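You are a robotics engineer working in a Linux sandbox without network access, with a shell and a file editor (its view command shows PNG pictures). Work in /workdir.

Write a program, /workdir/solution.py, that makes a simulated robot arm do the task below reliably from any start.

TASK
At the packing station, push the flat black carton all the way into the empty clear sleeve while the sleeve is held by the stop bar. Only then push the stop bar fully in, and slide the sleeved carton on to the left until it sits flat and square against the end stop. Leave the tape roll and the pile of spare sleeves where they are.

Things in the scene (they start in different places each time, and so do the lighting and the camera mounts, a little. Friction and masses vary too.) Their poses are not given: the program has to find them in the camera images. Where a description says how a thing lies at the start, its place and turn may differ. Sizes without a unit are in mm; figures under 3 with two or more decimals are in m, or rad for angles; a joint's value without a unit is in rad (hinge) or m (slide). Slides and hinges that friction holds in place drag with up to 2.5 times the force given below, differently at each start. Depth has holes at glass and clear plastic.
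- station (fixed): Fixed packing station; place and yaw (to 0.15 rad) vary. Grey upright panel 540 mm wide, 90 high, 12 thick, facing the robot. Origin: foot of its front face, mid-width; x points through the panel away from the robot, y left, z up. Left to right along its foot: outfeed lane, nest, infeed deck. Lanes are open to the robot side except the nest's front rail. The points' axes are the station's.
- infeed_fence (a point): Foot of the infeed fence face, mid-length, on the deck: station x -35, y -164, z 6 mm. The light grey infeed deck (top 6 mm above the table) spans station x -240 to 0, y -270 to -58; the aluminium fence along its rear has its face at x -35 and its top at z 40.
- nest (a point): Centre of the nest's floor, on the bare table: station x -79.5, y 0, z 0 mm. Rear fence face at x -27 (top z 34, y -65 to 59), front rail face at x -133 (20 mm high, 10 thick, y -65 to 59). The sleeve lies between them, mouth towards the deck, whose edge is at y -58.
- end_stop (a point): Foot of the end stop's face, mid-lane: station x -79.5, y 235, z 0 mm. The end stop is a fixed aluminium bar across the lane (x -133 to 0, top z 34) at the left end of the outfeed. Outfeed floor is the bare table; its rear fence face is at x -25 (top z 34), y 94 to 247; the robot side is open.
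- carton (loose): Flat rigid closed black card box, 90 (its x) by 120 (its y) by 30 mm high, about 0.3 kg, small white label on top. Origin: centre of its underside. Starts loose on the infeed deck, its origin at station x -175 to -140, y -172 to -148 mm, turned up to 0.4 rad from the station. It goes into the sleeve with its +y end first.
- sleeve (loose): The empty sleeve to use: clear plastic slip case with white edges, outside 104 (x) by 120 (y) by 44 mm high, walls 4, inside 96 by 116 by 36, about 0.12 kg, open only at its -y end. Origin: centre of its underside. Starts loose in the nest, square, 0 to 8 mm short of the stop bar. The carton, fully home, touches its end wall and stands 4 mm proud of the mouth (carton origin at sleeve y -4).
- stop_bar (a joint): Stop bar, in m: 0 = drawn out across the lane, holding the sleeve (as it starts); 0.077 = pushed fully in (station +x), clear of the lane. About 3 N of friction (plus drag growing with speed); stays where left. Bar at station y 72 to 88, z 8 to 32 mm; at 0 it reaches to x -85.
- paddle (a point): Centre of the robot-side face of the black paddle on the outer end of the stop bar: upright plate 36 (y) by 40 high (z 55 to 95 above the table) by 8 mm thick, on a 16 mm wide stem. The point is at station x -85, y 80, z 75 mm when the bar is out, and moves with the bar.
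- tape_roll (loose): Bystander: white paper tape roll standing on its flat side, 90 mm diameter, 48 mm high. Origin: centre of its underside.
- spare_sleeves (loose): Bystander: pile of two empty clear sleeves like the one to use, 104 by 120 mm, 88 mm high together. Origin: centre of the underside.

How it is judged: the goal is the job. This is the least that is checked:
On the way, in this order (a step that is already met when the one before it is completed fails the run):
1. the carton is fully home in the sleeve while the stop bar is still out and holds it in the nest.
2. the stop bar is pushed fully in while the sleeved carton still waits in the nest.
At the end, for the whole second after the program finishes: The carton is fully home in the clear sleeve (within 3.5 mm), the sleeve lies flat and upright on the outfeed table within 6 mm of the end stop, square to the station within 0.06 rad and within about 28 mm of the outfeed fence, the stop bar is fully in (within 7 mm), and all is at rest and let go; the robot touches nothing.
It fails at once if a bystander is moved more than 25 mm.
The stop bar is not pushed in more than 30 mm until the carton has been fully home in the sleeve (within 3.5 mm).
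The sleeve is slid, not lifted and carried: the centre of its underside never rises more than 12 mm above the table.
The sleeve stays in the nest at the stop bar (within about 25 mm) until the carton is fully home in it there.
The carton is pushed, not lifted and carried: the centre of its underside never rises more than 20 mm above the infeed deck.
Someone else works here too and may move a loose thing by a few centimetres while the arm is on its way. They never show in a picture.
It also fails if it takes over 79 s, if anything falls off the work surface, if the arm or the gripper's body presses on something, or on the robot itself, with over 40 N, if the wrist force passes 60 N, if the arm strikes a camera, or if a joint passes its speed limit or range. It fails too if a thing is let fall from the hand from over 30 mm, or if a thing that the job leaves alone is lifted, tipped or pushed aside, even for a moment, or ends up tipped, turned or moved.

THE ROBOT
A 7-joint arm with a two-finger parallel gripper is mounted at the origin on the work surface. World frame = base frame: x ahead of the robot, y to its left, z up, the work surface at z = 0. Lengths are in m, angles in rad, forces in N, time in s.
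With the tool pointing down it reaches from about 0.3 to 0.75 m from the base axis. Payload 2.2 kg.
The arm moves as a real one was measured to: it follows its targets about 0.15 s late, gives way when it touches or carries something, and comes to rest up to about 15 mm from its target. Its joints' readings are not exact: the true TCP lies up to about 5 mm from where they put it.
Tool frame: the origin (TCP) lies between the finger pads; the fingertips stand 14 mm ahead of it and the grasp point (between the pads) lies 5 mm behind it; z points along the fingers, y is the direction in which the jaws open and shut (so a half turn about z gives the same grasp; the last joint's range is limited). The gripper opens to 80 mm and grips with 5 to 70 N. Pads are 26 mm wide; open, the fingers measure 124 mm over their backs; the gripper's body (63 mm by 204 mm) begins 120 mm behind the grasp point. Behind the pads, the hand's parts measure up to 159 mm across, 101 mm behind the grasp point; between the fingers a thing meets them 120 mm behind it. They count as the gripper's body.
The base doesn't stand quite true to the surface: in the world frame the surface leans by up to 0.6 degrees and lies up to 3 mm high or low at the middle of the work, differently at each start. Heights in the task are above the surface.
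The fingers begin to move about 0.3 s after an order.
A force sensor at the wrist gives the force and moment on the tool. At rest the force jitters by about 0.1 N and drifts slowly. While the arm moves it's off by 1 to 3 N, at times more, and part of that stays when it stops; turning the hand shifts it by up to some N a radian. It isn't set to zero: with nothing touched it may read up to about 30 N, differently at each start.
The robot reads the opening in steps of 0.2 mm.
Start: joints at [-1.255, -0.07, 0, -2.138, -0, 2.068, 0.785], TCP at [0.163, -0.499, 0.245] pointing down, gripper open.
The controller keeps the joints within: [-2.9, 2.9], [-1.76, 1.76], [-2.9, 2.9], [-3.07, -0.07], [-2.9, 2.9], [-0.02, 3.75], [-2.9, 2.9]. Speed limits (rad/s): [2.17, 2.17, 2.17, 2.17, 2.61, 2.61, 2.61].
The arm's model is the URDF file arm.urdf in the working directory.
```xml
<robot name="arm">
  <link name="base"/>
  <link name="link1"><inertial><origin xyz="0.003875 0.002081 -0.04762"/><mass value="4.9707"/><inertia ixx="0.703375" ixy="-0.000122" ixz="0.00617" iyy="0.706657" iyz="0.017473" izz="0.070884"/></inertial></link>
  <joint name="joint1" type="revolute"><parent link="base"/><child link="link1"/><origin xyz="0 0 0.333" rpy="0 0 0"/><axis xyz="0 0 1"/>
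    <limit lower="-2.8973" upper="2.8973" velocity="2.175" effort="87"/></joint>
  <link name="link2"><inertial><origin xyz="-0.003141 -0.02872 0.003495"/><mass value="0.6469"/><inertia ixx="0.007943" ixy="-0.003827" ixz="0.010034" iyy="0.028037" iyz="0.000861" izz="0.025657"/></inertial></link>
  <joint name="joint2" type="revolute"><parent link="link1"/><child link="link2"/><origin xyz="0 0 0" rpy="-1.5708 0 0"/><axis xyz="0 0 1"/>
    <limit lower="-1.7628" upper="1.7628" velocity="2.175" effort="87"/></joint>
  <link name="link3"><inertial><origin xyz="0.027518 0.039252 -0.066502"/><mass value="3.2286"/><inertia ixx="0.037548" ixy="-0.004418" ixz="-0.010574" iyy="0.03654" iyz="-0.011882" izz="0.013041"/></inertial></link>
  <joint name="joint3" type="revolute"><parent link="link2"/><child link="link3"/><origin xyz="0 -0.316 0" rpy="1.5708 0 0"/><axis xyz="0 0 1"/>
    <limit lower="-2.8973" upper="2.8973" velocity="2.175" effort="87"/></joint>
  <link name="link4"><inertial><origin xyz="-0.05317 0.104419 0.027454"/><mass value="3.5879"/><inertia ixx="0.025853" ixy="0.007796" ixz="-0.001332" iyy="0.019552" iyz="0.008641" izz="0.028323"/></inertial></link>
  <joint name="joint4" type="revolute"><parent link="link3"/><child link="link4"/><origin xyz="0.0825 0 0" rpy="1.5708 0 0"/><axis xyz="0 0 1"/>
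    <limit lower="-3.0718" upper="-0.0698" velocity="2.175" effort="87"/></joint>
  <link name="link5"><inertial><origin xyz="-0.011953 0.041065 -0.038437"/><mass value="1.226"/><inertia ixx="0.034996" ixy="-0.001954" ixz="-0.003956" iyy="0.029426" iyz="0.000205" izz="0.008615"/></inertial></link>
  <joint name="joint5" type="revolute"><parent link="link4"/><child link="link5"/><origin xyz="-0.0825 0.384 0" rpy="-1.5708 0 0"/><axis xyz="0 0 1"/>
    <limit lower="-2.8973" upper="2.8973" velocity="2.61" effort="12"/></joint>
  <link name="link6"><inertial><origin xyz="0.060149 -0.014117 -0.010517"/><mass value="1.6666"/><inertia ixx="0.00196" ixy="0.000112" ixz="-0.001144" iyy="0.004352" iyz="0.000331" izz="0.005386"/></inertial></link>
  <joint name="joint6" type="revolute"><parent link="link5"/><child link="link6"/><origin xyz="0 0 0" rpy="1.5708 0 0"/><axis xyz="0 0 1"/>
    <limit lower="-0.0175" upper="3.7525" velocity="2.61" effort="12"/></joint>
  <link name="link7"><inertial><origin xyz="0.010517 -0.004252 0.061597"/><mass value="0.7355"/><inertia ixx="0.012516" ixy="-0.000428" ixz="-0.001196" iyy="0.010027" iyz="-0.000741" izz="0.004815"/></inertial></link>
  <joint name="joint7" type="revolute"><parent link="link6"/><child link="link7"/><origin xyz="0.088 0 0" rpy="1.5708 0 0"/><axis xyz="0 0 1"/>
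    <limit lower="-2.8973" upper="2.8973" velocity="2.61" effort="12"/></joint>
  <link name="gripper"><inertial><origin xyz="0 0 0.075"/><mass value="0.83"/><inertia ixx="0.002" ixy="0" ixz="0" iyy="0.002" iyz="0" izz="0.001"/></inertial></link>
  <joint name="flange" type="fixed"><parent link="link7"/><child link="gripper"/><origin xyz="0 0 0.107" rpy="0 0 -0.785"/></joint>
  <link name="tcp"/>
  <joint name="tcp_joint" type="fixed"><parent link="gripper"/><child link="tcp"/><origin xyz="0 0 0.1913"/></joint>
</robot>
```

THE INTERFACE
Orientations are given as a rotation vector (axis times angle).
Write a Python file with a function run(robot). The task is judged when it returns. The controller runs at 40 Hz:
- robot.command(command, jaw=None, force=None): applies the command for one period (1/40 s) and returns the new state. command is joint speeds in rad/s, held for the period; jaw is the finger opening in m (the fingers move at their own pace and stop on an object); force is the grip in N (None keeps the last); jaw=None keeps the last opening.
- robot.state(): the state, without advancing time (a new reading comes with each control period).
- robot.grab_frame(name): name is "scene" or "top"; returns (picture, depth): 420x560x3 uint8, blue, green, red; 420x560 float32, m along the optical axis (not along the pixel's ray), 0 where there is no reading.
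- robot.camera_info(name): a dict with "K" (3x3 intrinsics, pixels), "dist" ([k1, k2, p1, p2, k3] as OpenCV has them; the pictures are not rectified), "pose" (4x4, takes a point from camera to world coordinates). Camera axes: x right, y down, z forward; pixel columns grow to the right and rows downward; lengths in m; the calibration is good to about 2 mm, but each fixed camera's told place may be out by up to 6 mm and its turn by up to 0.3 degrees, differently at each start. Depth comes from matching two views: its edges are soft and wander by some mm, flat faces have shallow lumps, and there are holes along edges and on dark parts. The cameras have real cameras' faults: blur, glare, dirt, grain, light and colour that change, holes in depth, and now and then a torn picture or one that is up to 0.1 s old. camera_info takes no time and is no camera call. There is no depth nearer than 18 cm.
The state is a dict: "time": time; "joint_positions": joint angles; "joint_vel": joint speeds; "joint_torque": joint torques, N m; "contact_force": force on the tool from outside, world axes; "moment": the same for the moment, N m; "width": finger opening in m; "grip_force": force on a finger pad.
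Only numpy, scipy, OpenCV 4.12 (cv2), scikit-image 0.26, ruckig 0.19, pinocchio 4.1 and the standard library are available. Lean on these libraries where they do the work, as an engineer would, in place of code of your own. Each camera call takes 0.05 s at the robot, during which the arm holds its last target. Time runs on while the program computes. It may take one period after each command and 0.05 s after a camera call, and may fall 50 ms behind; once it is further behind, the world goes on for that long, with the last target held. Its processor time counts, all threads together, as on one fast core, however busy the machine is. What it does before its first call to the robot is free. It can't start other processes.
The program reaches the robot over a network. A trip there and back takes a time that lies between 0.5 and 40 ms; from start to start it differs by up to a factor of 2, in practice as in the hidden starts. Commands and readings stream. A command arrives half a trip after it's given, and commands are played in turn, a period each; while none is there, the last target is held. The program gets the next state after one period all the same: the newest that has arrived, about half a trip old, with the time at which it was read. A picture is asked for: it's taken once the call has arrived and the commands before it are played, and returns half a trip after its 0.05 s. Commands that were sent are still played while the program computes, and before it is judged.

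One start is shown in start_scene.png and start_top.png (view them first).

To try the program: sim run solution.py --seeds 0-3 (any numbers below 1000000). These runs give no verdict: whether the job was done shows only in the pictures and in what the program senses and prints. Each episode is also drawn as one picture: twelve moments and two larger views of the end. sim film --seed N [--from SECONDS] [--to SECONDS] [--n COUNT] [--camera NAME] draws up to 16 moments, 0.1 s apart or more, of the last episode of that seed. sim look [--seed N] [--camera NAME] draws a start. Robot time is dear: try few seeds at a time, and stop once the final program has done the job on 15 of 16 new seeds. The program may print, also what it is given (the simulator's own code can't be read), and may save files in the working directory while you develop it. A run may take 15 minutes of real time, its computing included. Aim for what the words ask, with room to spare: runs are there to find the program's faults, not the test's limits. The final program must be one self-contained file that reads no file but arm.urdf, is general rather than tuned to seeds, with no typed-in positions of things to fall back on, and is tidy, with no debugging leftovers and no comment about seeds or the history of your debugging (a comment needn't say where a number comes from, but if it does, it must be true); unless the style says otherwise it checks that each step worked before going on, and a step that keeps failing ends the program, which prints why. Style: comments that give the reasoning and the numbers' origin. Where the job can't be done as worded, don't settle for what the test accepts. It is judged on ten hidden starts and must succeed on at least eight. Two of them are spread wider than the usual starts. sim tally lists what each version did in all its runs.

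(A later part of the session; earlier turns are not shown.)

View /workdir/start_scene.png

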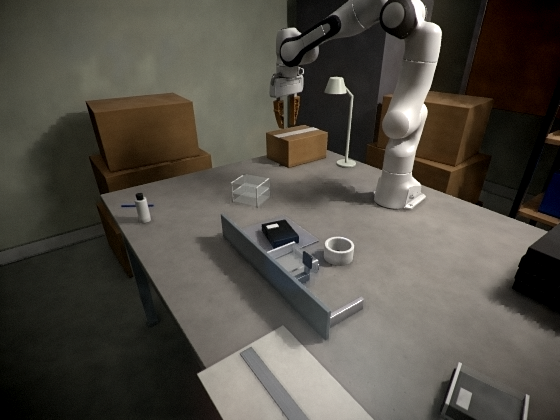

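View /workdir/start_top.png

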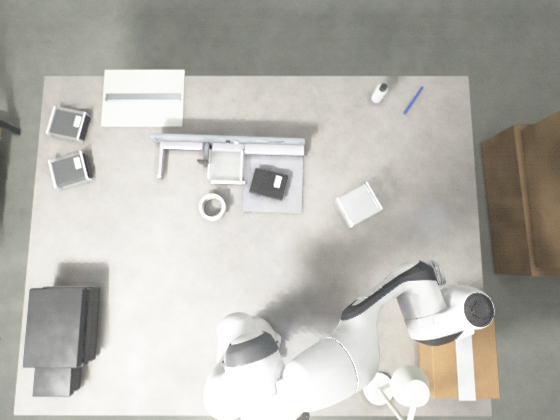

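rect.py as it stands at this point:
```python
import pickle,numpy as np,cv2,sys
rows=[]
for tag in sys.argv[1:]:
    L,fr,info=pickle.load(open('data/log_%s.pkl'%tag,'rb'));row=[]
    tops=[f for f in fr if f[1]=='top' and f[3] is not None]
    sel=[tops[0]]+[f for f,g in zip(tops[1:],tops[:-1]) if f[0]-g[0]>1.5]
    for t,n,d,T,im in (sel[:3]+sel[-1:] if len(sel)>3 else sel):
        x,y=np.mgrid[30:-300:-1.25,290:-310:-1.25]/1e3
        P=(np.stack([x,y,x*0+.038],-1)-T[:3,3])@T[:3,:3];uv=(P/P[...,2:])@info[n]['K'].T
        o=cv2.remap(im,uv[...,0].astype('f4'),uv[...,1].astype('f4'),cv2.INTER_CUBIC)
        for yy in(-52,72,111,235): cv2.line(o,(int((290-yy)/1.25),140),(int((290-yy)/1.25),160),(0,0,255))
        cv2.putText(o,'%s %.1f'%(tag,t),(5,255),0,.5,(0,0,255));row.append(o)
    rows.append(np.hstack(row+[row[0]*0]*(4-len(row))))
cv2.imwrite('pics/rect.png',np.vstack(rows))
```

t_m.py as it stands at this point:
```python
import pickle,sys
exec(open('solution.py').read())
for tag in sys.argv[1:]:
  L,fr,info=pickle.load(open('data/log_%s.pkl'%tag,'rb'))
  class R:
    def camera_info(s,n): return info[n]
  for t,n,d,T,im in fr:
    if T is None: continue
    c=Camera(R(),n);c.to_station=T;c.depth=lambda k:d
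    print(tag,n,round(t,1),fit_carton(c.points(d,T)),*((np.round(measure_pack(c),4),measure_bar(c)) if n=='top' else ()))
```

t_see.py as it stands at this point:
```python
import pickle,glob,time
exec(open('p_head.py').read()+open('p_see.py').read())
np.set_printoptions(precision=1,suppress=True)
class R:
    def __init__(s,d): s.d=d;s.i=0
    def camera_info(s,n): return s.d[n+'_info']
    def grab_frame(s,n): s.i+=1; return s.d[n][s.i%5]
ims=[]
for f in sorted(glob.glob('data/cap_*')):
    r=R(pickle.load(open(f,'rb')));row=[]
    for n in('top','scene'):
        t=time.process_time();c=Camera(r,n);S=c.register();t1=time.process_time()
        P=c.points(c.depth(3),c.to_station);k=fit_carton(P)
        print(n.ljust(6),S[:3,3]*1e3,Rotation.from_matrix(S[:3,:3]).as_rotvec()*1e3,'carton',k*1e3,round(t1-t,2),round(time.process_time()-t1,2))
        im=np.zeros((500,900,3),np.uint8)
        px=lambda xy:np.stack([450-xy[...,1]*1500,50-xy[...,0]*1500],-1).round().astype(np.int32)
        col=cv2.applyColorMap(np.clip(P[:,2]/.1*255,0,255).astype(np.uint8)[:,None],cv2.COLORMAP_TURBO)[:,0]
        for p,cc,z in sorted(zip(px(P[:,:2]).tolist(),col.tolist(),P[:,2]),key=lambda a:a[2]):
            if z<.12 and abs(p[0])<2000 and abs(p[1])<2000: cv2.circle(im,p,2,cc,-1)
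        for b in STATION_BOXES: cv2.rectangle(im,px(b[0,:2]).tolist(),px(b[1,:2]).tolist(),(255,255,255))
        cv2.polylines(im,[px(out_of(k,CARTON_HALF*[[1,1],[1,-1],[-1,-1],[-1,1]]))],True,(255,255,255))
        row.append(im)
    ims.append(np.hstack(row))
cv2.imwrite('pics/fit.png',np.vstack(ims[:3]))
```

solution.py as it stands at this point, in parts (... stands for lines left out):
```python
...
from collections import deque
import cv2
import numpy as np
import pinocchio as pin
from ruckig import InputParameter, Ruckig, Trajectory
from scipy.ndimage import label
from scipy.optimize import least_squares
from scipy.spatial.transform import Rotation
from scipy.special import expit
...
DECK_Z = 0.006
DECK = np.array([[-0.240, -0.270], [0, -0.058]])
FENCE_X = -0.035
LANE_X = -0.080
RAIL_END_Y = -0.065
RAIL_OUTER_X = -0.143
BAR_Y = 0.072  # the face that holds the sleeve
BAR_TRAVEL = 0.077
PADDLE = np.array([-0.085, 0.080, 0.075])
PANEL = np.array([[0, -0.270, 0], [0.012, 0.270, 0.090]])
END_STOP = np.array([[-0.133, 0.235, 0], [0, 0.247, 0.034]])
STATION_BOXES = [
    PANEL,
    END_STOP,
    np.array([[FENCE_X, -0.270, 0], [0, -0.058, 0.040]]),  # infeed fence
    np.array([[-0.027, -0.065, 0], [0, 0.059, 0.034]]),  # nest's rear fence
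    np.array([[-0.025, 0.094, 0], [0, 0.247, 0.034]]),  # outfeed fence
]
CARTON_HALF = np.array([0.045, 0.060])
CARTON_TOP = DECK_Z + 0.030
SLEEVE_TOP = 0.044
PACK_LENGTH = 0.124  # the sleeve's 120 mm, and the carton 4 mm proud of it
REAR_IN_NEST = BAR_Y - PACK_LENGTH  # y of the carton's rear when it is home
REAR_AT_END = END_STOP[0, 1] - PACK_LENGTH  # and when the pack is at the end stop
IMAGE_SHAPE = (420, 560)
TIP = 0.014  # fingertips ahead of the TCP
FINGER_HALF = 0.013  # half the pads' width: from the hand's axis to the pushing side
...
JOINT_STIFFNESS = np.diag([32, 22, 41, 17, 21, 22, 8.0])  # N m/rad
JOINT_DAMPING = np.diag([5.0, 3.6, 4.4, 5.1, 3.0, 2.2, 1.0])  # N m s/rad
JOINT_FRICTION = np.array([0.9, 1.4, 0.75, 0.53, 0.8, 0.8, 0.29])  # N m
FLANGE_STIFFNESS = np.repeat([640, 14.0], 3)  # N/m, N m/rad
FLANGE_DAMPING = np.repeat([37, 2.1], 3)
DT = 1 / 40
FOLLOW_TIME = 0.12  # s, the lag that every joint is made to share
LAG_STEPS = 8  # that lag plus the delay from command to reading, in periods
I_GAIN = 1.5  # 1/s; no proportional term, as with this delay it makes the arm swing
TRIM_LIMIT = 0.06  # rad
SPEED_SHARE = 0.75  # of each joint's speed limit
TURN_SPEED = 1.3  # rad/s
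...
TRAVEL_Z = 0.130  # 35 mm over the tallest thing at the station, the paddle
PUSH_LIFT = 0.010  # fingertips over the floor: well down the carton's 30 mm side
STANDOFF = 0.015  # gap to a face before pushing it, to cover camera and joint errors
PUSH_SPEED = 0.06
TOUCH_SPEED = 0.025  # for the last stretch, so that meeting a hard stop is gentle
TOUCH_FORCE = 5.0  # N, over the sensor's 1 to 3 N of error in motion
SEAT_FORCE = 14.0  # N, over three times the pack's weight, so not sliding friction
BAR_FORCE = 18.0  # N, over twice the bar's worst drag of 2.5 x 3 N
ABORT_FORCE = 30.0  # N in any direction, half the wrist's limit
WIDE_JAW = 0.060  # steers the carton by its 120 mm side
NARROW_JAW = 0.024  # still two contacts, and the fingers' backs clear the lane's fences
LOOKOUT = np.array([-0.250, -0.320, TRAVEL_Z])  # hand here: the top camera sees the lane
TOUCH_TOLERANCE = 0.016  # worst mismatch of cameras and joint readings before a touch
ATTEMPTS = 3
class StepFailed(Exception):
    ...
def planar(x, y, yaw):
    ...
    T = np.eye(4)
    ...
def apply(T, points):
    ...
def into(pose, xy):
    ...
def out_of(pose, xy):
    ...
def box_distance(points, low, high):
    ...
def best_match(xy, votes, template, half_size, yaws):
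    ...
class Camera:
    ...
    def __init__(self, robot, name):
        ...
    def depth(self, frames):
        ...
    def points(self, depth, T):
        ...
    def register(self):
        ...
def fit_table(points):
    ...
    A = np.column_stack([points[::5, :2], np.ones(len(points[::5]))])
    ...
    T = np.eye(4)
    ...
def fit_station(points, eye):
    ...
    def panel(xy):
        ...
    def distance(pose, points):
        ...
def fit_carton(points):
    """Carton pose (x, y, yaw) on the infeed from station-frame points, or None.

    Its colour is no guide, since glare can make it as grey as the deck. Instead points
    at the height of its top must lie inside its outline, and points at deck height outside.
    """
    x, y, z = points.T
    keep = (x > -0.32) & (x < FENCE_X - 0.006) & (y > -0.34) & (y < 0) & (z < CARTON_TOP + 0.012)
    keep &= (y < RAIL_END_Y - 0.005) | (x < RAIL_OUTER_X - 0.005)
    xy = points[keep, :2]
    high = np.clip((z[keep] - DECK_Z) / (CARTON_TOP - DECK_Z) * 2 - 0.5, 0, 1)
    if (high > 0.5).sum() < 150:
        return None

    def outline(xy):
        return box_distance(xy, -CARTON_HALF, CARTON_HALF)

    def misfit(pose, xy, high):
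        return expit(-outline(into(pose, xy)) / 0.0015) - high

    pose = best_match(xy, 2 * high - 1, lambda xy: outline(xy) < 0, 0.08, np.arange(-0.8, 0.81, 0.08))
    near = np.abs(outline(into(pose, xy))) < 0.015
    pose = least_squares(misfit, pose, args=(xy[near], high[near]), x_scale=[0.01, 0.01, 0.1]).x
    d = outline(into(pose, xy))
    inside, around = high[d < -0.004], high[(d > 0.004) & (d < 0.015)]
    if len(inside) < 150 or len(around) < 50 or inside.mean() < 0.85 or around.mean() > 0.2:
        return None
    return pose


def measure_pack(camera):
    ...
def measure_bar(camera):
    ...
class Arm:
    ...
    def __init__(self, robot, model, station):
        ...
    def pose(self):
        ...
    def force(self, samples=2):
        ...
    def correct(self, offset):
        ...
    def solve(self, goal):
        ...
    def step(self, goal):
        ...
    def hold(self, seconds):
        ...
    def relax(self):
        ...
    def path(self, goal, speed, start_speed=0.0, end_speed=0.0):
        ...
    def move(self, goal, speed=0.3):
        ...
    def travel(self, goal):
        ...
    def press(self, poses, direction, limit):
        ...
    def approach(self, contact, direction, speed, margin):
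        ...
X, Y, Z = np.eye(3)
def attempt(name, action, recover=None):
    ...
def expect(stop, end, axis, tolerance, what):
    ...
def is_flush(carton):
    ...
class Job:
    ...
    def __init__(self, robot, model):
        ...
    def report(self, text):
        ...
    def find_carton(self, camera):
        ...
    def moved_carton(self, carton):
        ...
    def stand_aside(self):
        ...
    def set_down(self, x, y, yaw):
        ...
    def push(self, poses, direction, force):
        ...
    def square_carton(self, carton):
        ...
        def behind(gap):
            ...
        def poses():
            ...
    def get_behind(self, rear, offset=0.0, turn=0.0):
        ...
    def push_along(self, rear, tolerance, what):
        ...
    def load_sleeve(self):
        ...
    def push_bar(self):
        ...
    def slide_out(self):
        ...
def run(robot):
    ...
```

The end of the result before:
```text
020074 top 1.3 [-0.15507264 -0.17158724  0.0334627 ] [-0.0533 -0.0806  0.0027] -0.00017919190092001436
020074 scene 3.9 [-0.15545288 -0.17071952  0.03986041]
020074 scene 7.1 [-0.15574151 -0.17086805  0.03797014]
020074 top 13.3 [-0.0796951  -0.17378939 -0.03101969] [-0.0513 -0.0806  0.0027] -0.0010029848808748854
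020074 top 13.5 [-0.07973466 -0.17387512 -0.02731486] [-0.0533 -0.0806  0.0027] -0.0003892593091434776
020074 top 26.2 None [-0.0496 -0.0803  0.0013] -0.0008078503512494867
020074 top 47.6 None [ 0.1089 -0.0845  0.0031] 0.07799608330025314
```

```bash
cd /workdir; sim run dev.py --seeds 10-13 | tee o.txt; python3 rect.py $(awk '/^ *log /{print $2}' o.txt)
```

View /workdir/pics/rect.png

```text
seed 10: ran (76.43 s, 0.56 s of it while the program computed)
  peaks (forces smoothed over 0.04 s; joint_speed as a share of its limit): {'wrist_N': 21.35, 'joint_speed': 0.69}
  printed:
      1.1 s  DBG carton [-0.1591 -0.1518 -0.1514]
      3.7 s  DBG scene [-0.1596 -0.1462 -0.1231] vs [-0.1591 -0.1518 -0.1514]
      6.3 s  DBG touch 0.0013 True
      7.1 s  DBG scene None vs [-0.1591 -0.1518 -0.1514]
     13.6 s  DBG fence -0.0005 [-0.0786 -0.1541 -0.0233]
     13.6 s  the carton is flush with the fence
     18.2 s  DBG touch 0.0010 True
     18.9 s  DBG scene None vs [-0.0786 -0.1541 -0.0233]
     26.3 s  DBG home -0.0059 -0.0561 bar 0.0010
     26.3 s  the carton is home
     37.1 s  DBG bar 0.0010 0.0762
     37.1 s  the stop bar is in
     42.0 s  DBG touch -0.0006 True
     50.6 s  DBG end -0.0005 0.1031 -0.0798 -0.006 bar 0.0763
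    sliding the pack out: the pack is not square against the end stop
     56.3 s  DBG touch -0.0033 False
     62.5 s  DBG end -0.0000 0.1034 -0.0796 0.003 bar 0.0767
    sliding the pack out: the pack is not square against the end stop
     68.2 s  DBG touch -0.0033 False
     74.5 s  DBG end -0.0001 0.1024 -0.0796 0.003 bar 0.0760
    sliding the pack out: the pack is not square against the end stop
    Gave up on sliding the pack out: the pack is not square against the end stop
    log 258246
seed 11: ran (52.51 s, 0.63 s of it while the program computed)
  peaks (forces smoothed over 0.04 s; joint_speed as a share of its limit): {'wrist_N': 20.59, 'joint_speed': 0.68}
  printed:
      1.2 s  DBG carton [-0.1409 -0.1566  0.0048]
      3.7 s  DBG scene [-0.1434 -0.1566  0.0029] vs [-0.1409 -0.1566  0.0048]
      6.4 s  DBG touch -0.0006 True
      7.1 s  DBG scene [-0.1422 -0.1559  0.0021] vs [-0.1409 -0.1566  0.0048]
     13.4 s  DBG fence 0.0048 [-0.0799 -0.1573 -0.0236]
     13.4 s  the carton is flush with the fence
     18.0 s  DBG touch 0.0010 True
     18.8 s  DBG scene None vs [-0.0799 -0.1573 -0.0236]
     26.6 s  DBG home 0.0016 -0.0539 bar 0.0006
     26.6 s  the carton is home
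     37.3 s  DBG bar 0.0013 0.0788
     37.3 s  the stop bar is in
     42.2 s  DBG touch 0.0000 True
     50.9 s  DBG end 0.0002 0.1102 -0.0818 0.006 bar 0.0808
     50.9 s  the pack is at the end stop
    log 360622
seed 12: ran (52.51 s, 0.65 s of it while the program computed)
  peaks (forces smoothed over 0.04 s; joint_speed as a share of its limit): {'wrist_N': 21.26, 'joint_speed': 0.73}
  printed:
      1.2 s  DBG carton [-0.1428 -0.1521  0.0066]
      4.1 s  DBG scene [-0.1446 -0.1499  0.0331] vs [-0.1428 -0.1521  0.0066]
      6.8 s  DBG touch 0.0008 True
      7.5 s  DBG scene None vs [-0.1428 -0.1521  0.0066]
     13.6 s  DBG fence 0.0004 [-0.0796 -0.1537 -0.0126]
     13.6 s  the carton is flush with the fence
     18.3 s  DBG touch 0.0000 True
     19.0 s  DBG scene None vs [-0.0796 -0.1537 -0.0126]
     26.5 s  DBG home -0.0042 -0.0552 bar 0.0029
     26.5 s  the carton is home
     37.2 s  DBG bar 0.0004 0.0774
     37.2 s  the stop bar is in
     42.1 s  DBG touch -0.0001 True
     50.9 s  DBG end -0.0001 0.1079 -0.0803 0.009 bar 0.0773
     50.9 s  the pack is at the end stop
    log 283184
seed 13: ran (52.88 s, 0.61 s of it while the program computed)
  peaks (forces smoothed over 0.04 s; joint_speed as a share of its limit): {'wrist_N': 20.98, 'joint_speed': 0.64}
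  printed:
      1.1 s  DBG carton [-0.1655 -0.1598  0.0468]
      3.8 s  DBG scene [-0.1661 -0.1594  0.0499] vs [-0.1655 -0.1598  0.0468]
      6.6 s  DBG touch -0.0021 True
      7.3 s  DBG scene None vs [-0.1655 -0.1598  0.0468]
     13.9 s  DBG fence -0.0014 [-0.0802 -0.1653  0.0172]
     13.9 s  the carton is flush with the fence
     18.6 s  DBG touch 0.0006 True
     19.3 s  DBG scene None vs [-0.0802 -0.1653  0.0172]
     27.0 s  DBG home -0.0037 -0.0490 bar 0.0005
     27.0 s  the carton is home
     37.8 s  DBG bar 0.0010 0.0767
     37.8 s  the stop bar is in
     42.7 s  DBG touch -0.0002 True
     51.3 s  DBG end 0.0001 0.1092 -0.0854 0.011 bar 0.0759
     51.3 s  the pack is at the end stop
    log 026634
seed 10 drawn, picture: /workdir/pics/film_13_10.png
seed 11 drawn, picture: /workdir/pics/film_13_11.png
seed 12 drawn, picture: /workdir/pics/film_13_12.png
seed 13 drawn, picture: /workdir/pics/film_13_13.png
4 run
```

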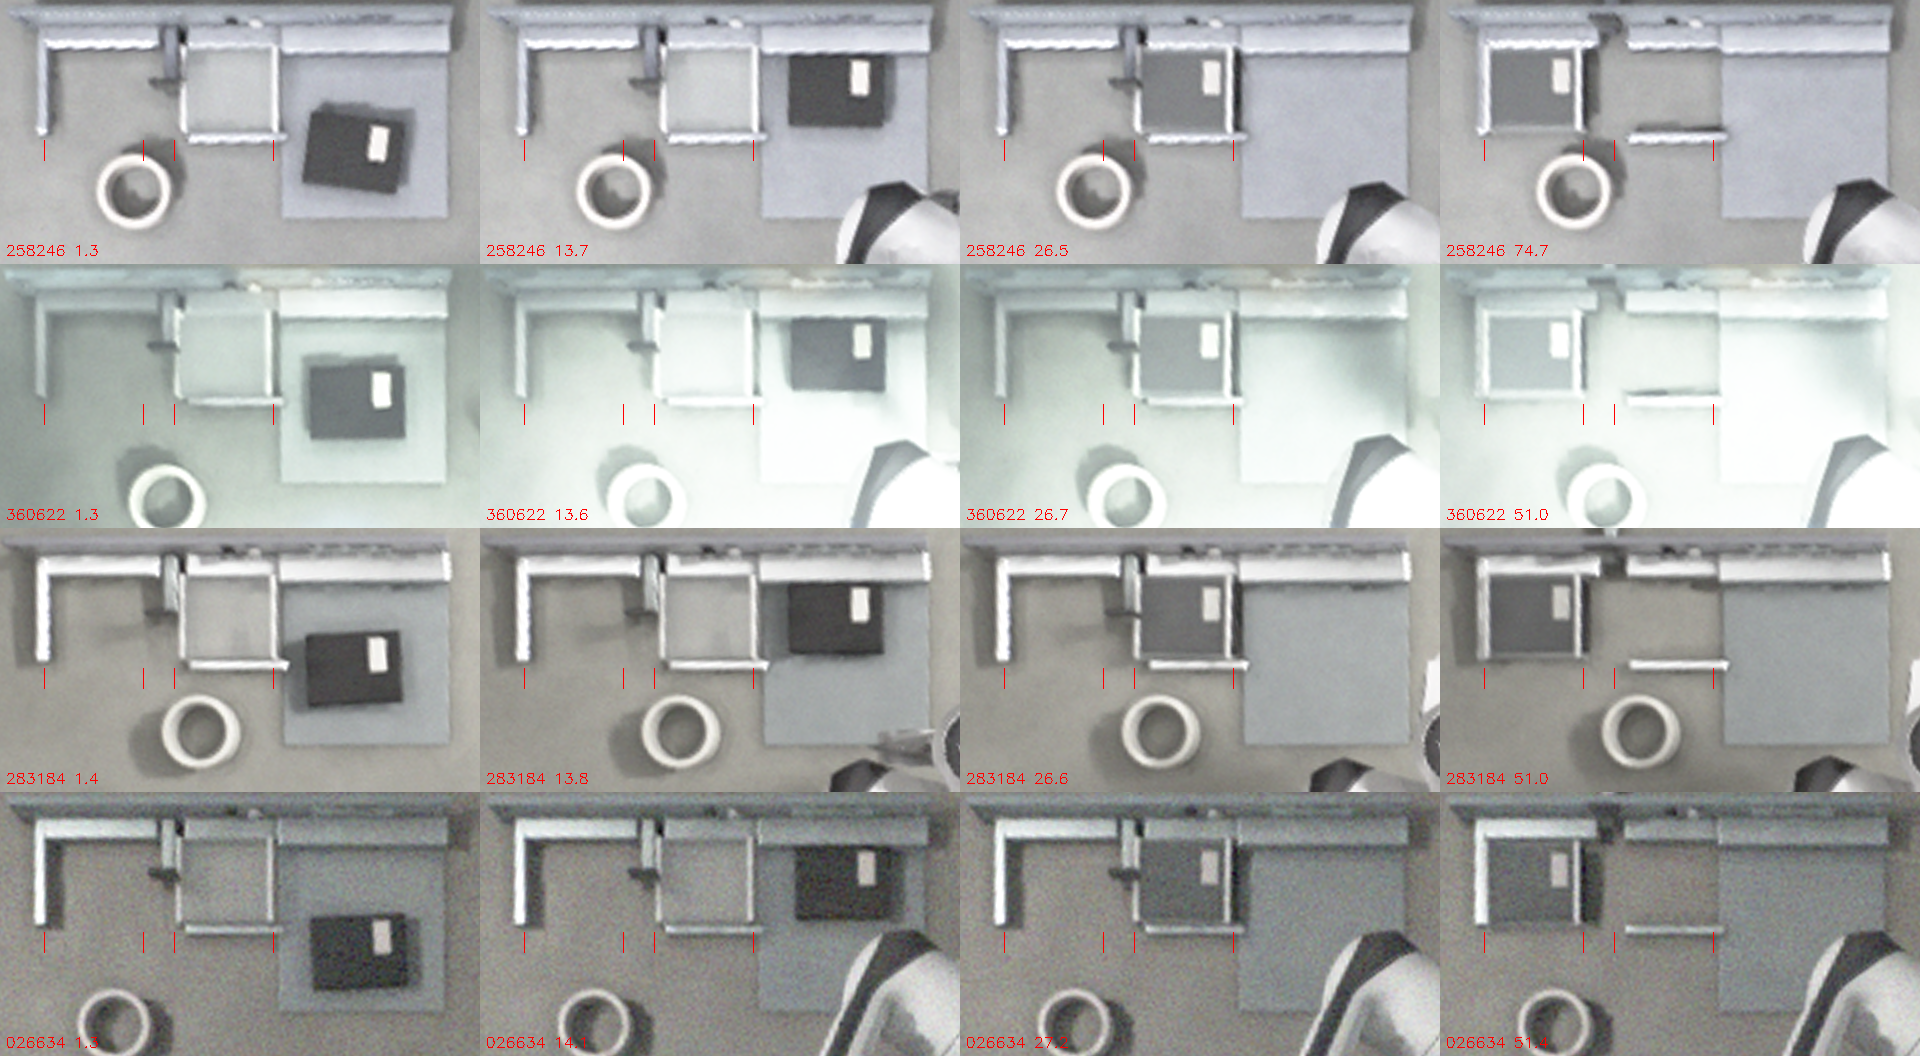

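```bash
cd /workdir; cat > t_s.py <<'E'
import pickle,sys
s=open('solution.py').read().replace("    if len(inside) < ","    print('   ',len(inside),len(around),inside.mean().round(2),around.mean().round(2),pose.round(4))\n    if len(inside) < ")
exec(s);rows=[]
for tag in sys.argv[1:]:
  L,fr,info=pickle.load(open('data/log_%s.pkl'%tag,'rb'));row=[]
  class R:
    def camera_info(s,n): return info[n]
  for t,n,d,T,pic in fr:
    if T is None or n=='top' or t>21: continue
    c=Camera(R(),n);P=c.points(d,T);print(tag,n,round(t,1));k=fit_carton(P)
    im=np.zeros((450,450,3),np.uint8)
    px=lambda xy:np.stack([20-xy[...,1]*1300,10-xy[...,0]*1300],-1).round().astype(np.int32)
    P=P[(P[:,2]<.048)&(np.abs(P[:,:2]).max(1)<.4)]
    col=cv2.applyColorMap(np.clip(P[:,2]/.05*255,0,255).astype(np.uint8)[:,None],cv2.COLORMAP_TURBO)[:,0]
    for p,cc in zip(px(P[:,:2]).tolist(),col.tolist()): cv2.circle(im,p,2,cc,-1)
    if k is not None: cv2.polylines(im,[px(out_of(k,CARTON_HALF*[[1,1],[1,-1],[-1,-1],[-1,1]]))],True,(255,255,255))
    row.append(im)
  row.append(cv2.resize(pic[:0] if 0 else [f for f in fr if f[1]=='scene'][-1][4][170:290,200:320],(450,450)))
  rows.append(np.hstack(row[:3]+row[-1:]))
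cv2.imwrite('pics/fit.png',np.vstack(rows[:4]))
E
python3 t_s.py 258246 360622 283184 026634
```

View /workdir/pics/fit.png

```text
258246 scene 3.8
    369 114 1.0 0.17 [-0.1596 -0.1462 -0.1231]
258246 scene 7.2
    336 142 1.0 0.25 [-0.1592 -0.1462 -0.1072]
258246 scene 19.1
    407 45 0.99 0.6 [-0.0853 -0.146  -0.0521]
360622 scene 3.8
    336 131 1.0 0.15 [-0.1434 -0.1566  0.0029]
360622 scene 7.3
    340 126 1.0 0.18 [-0.1422 -0.1559  0.0021]
360622 scene 18.9
    347 49 0.99 0.42 [-0.0844 -0.1558  0.0372]
283184 scene 4.3
    442 147 1.0 0.15 [-0.1446 -0.1499  0.0331]
283184 scene 7.7
    443 170 1.0 0.29 [-0.1451 -0.1501  0.0438]
283184 scene 19.2
    468 64 1.0 0.65 [-0.0855 -0.1515  0.0237]
026634 scene 4.0
    393 159 1.0 0.14 [-0.1661 -0.1594  0.0499]
026634 scene 7.5
    388 177 1.0 0.26 [-0.1664 -0.1596  0.0476]
026634 scene 19.5
    376 69 1.0 0.43 [-0.086  -0.1635  0.0511]
```

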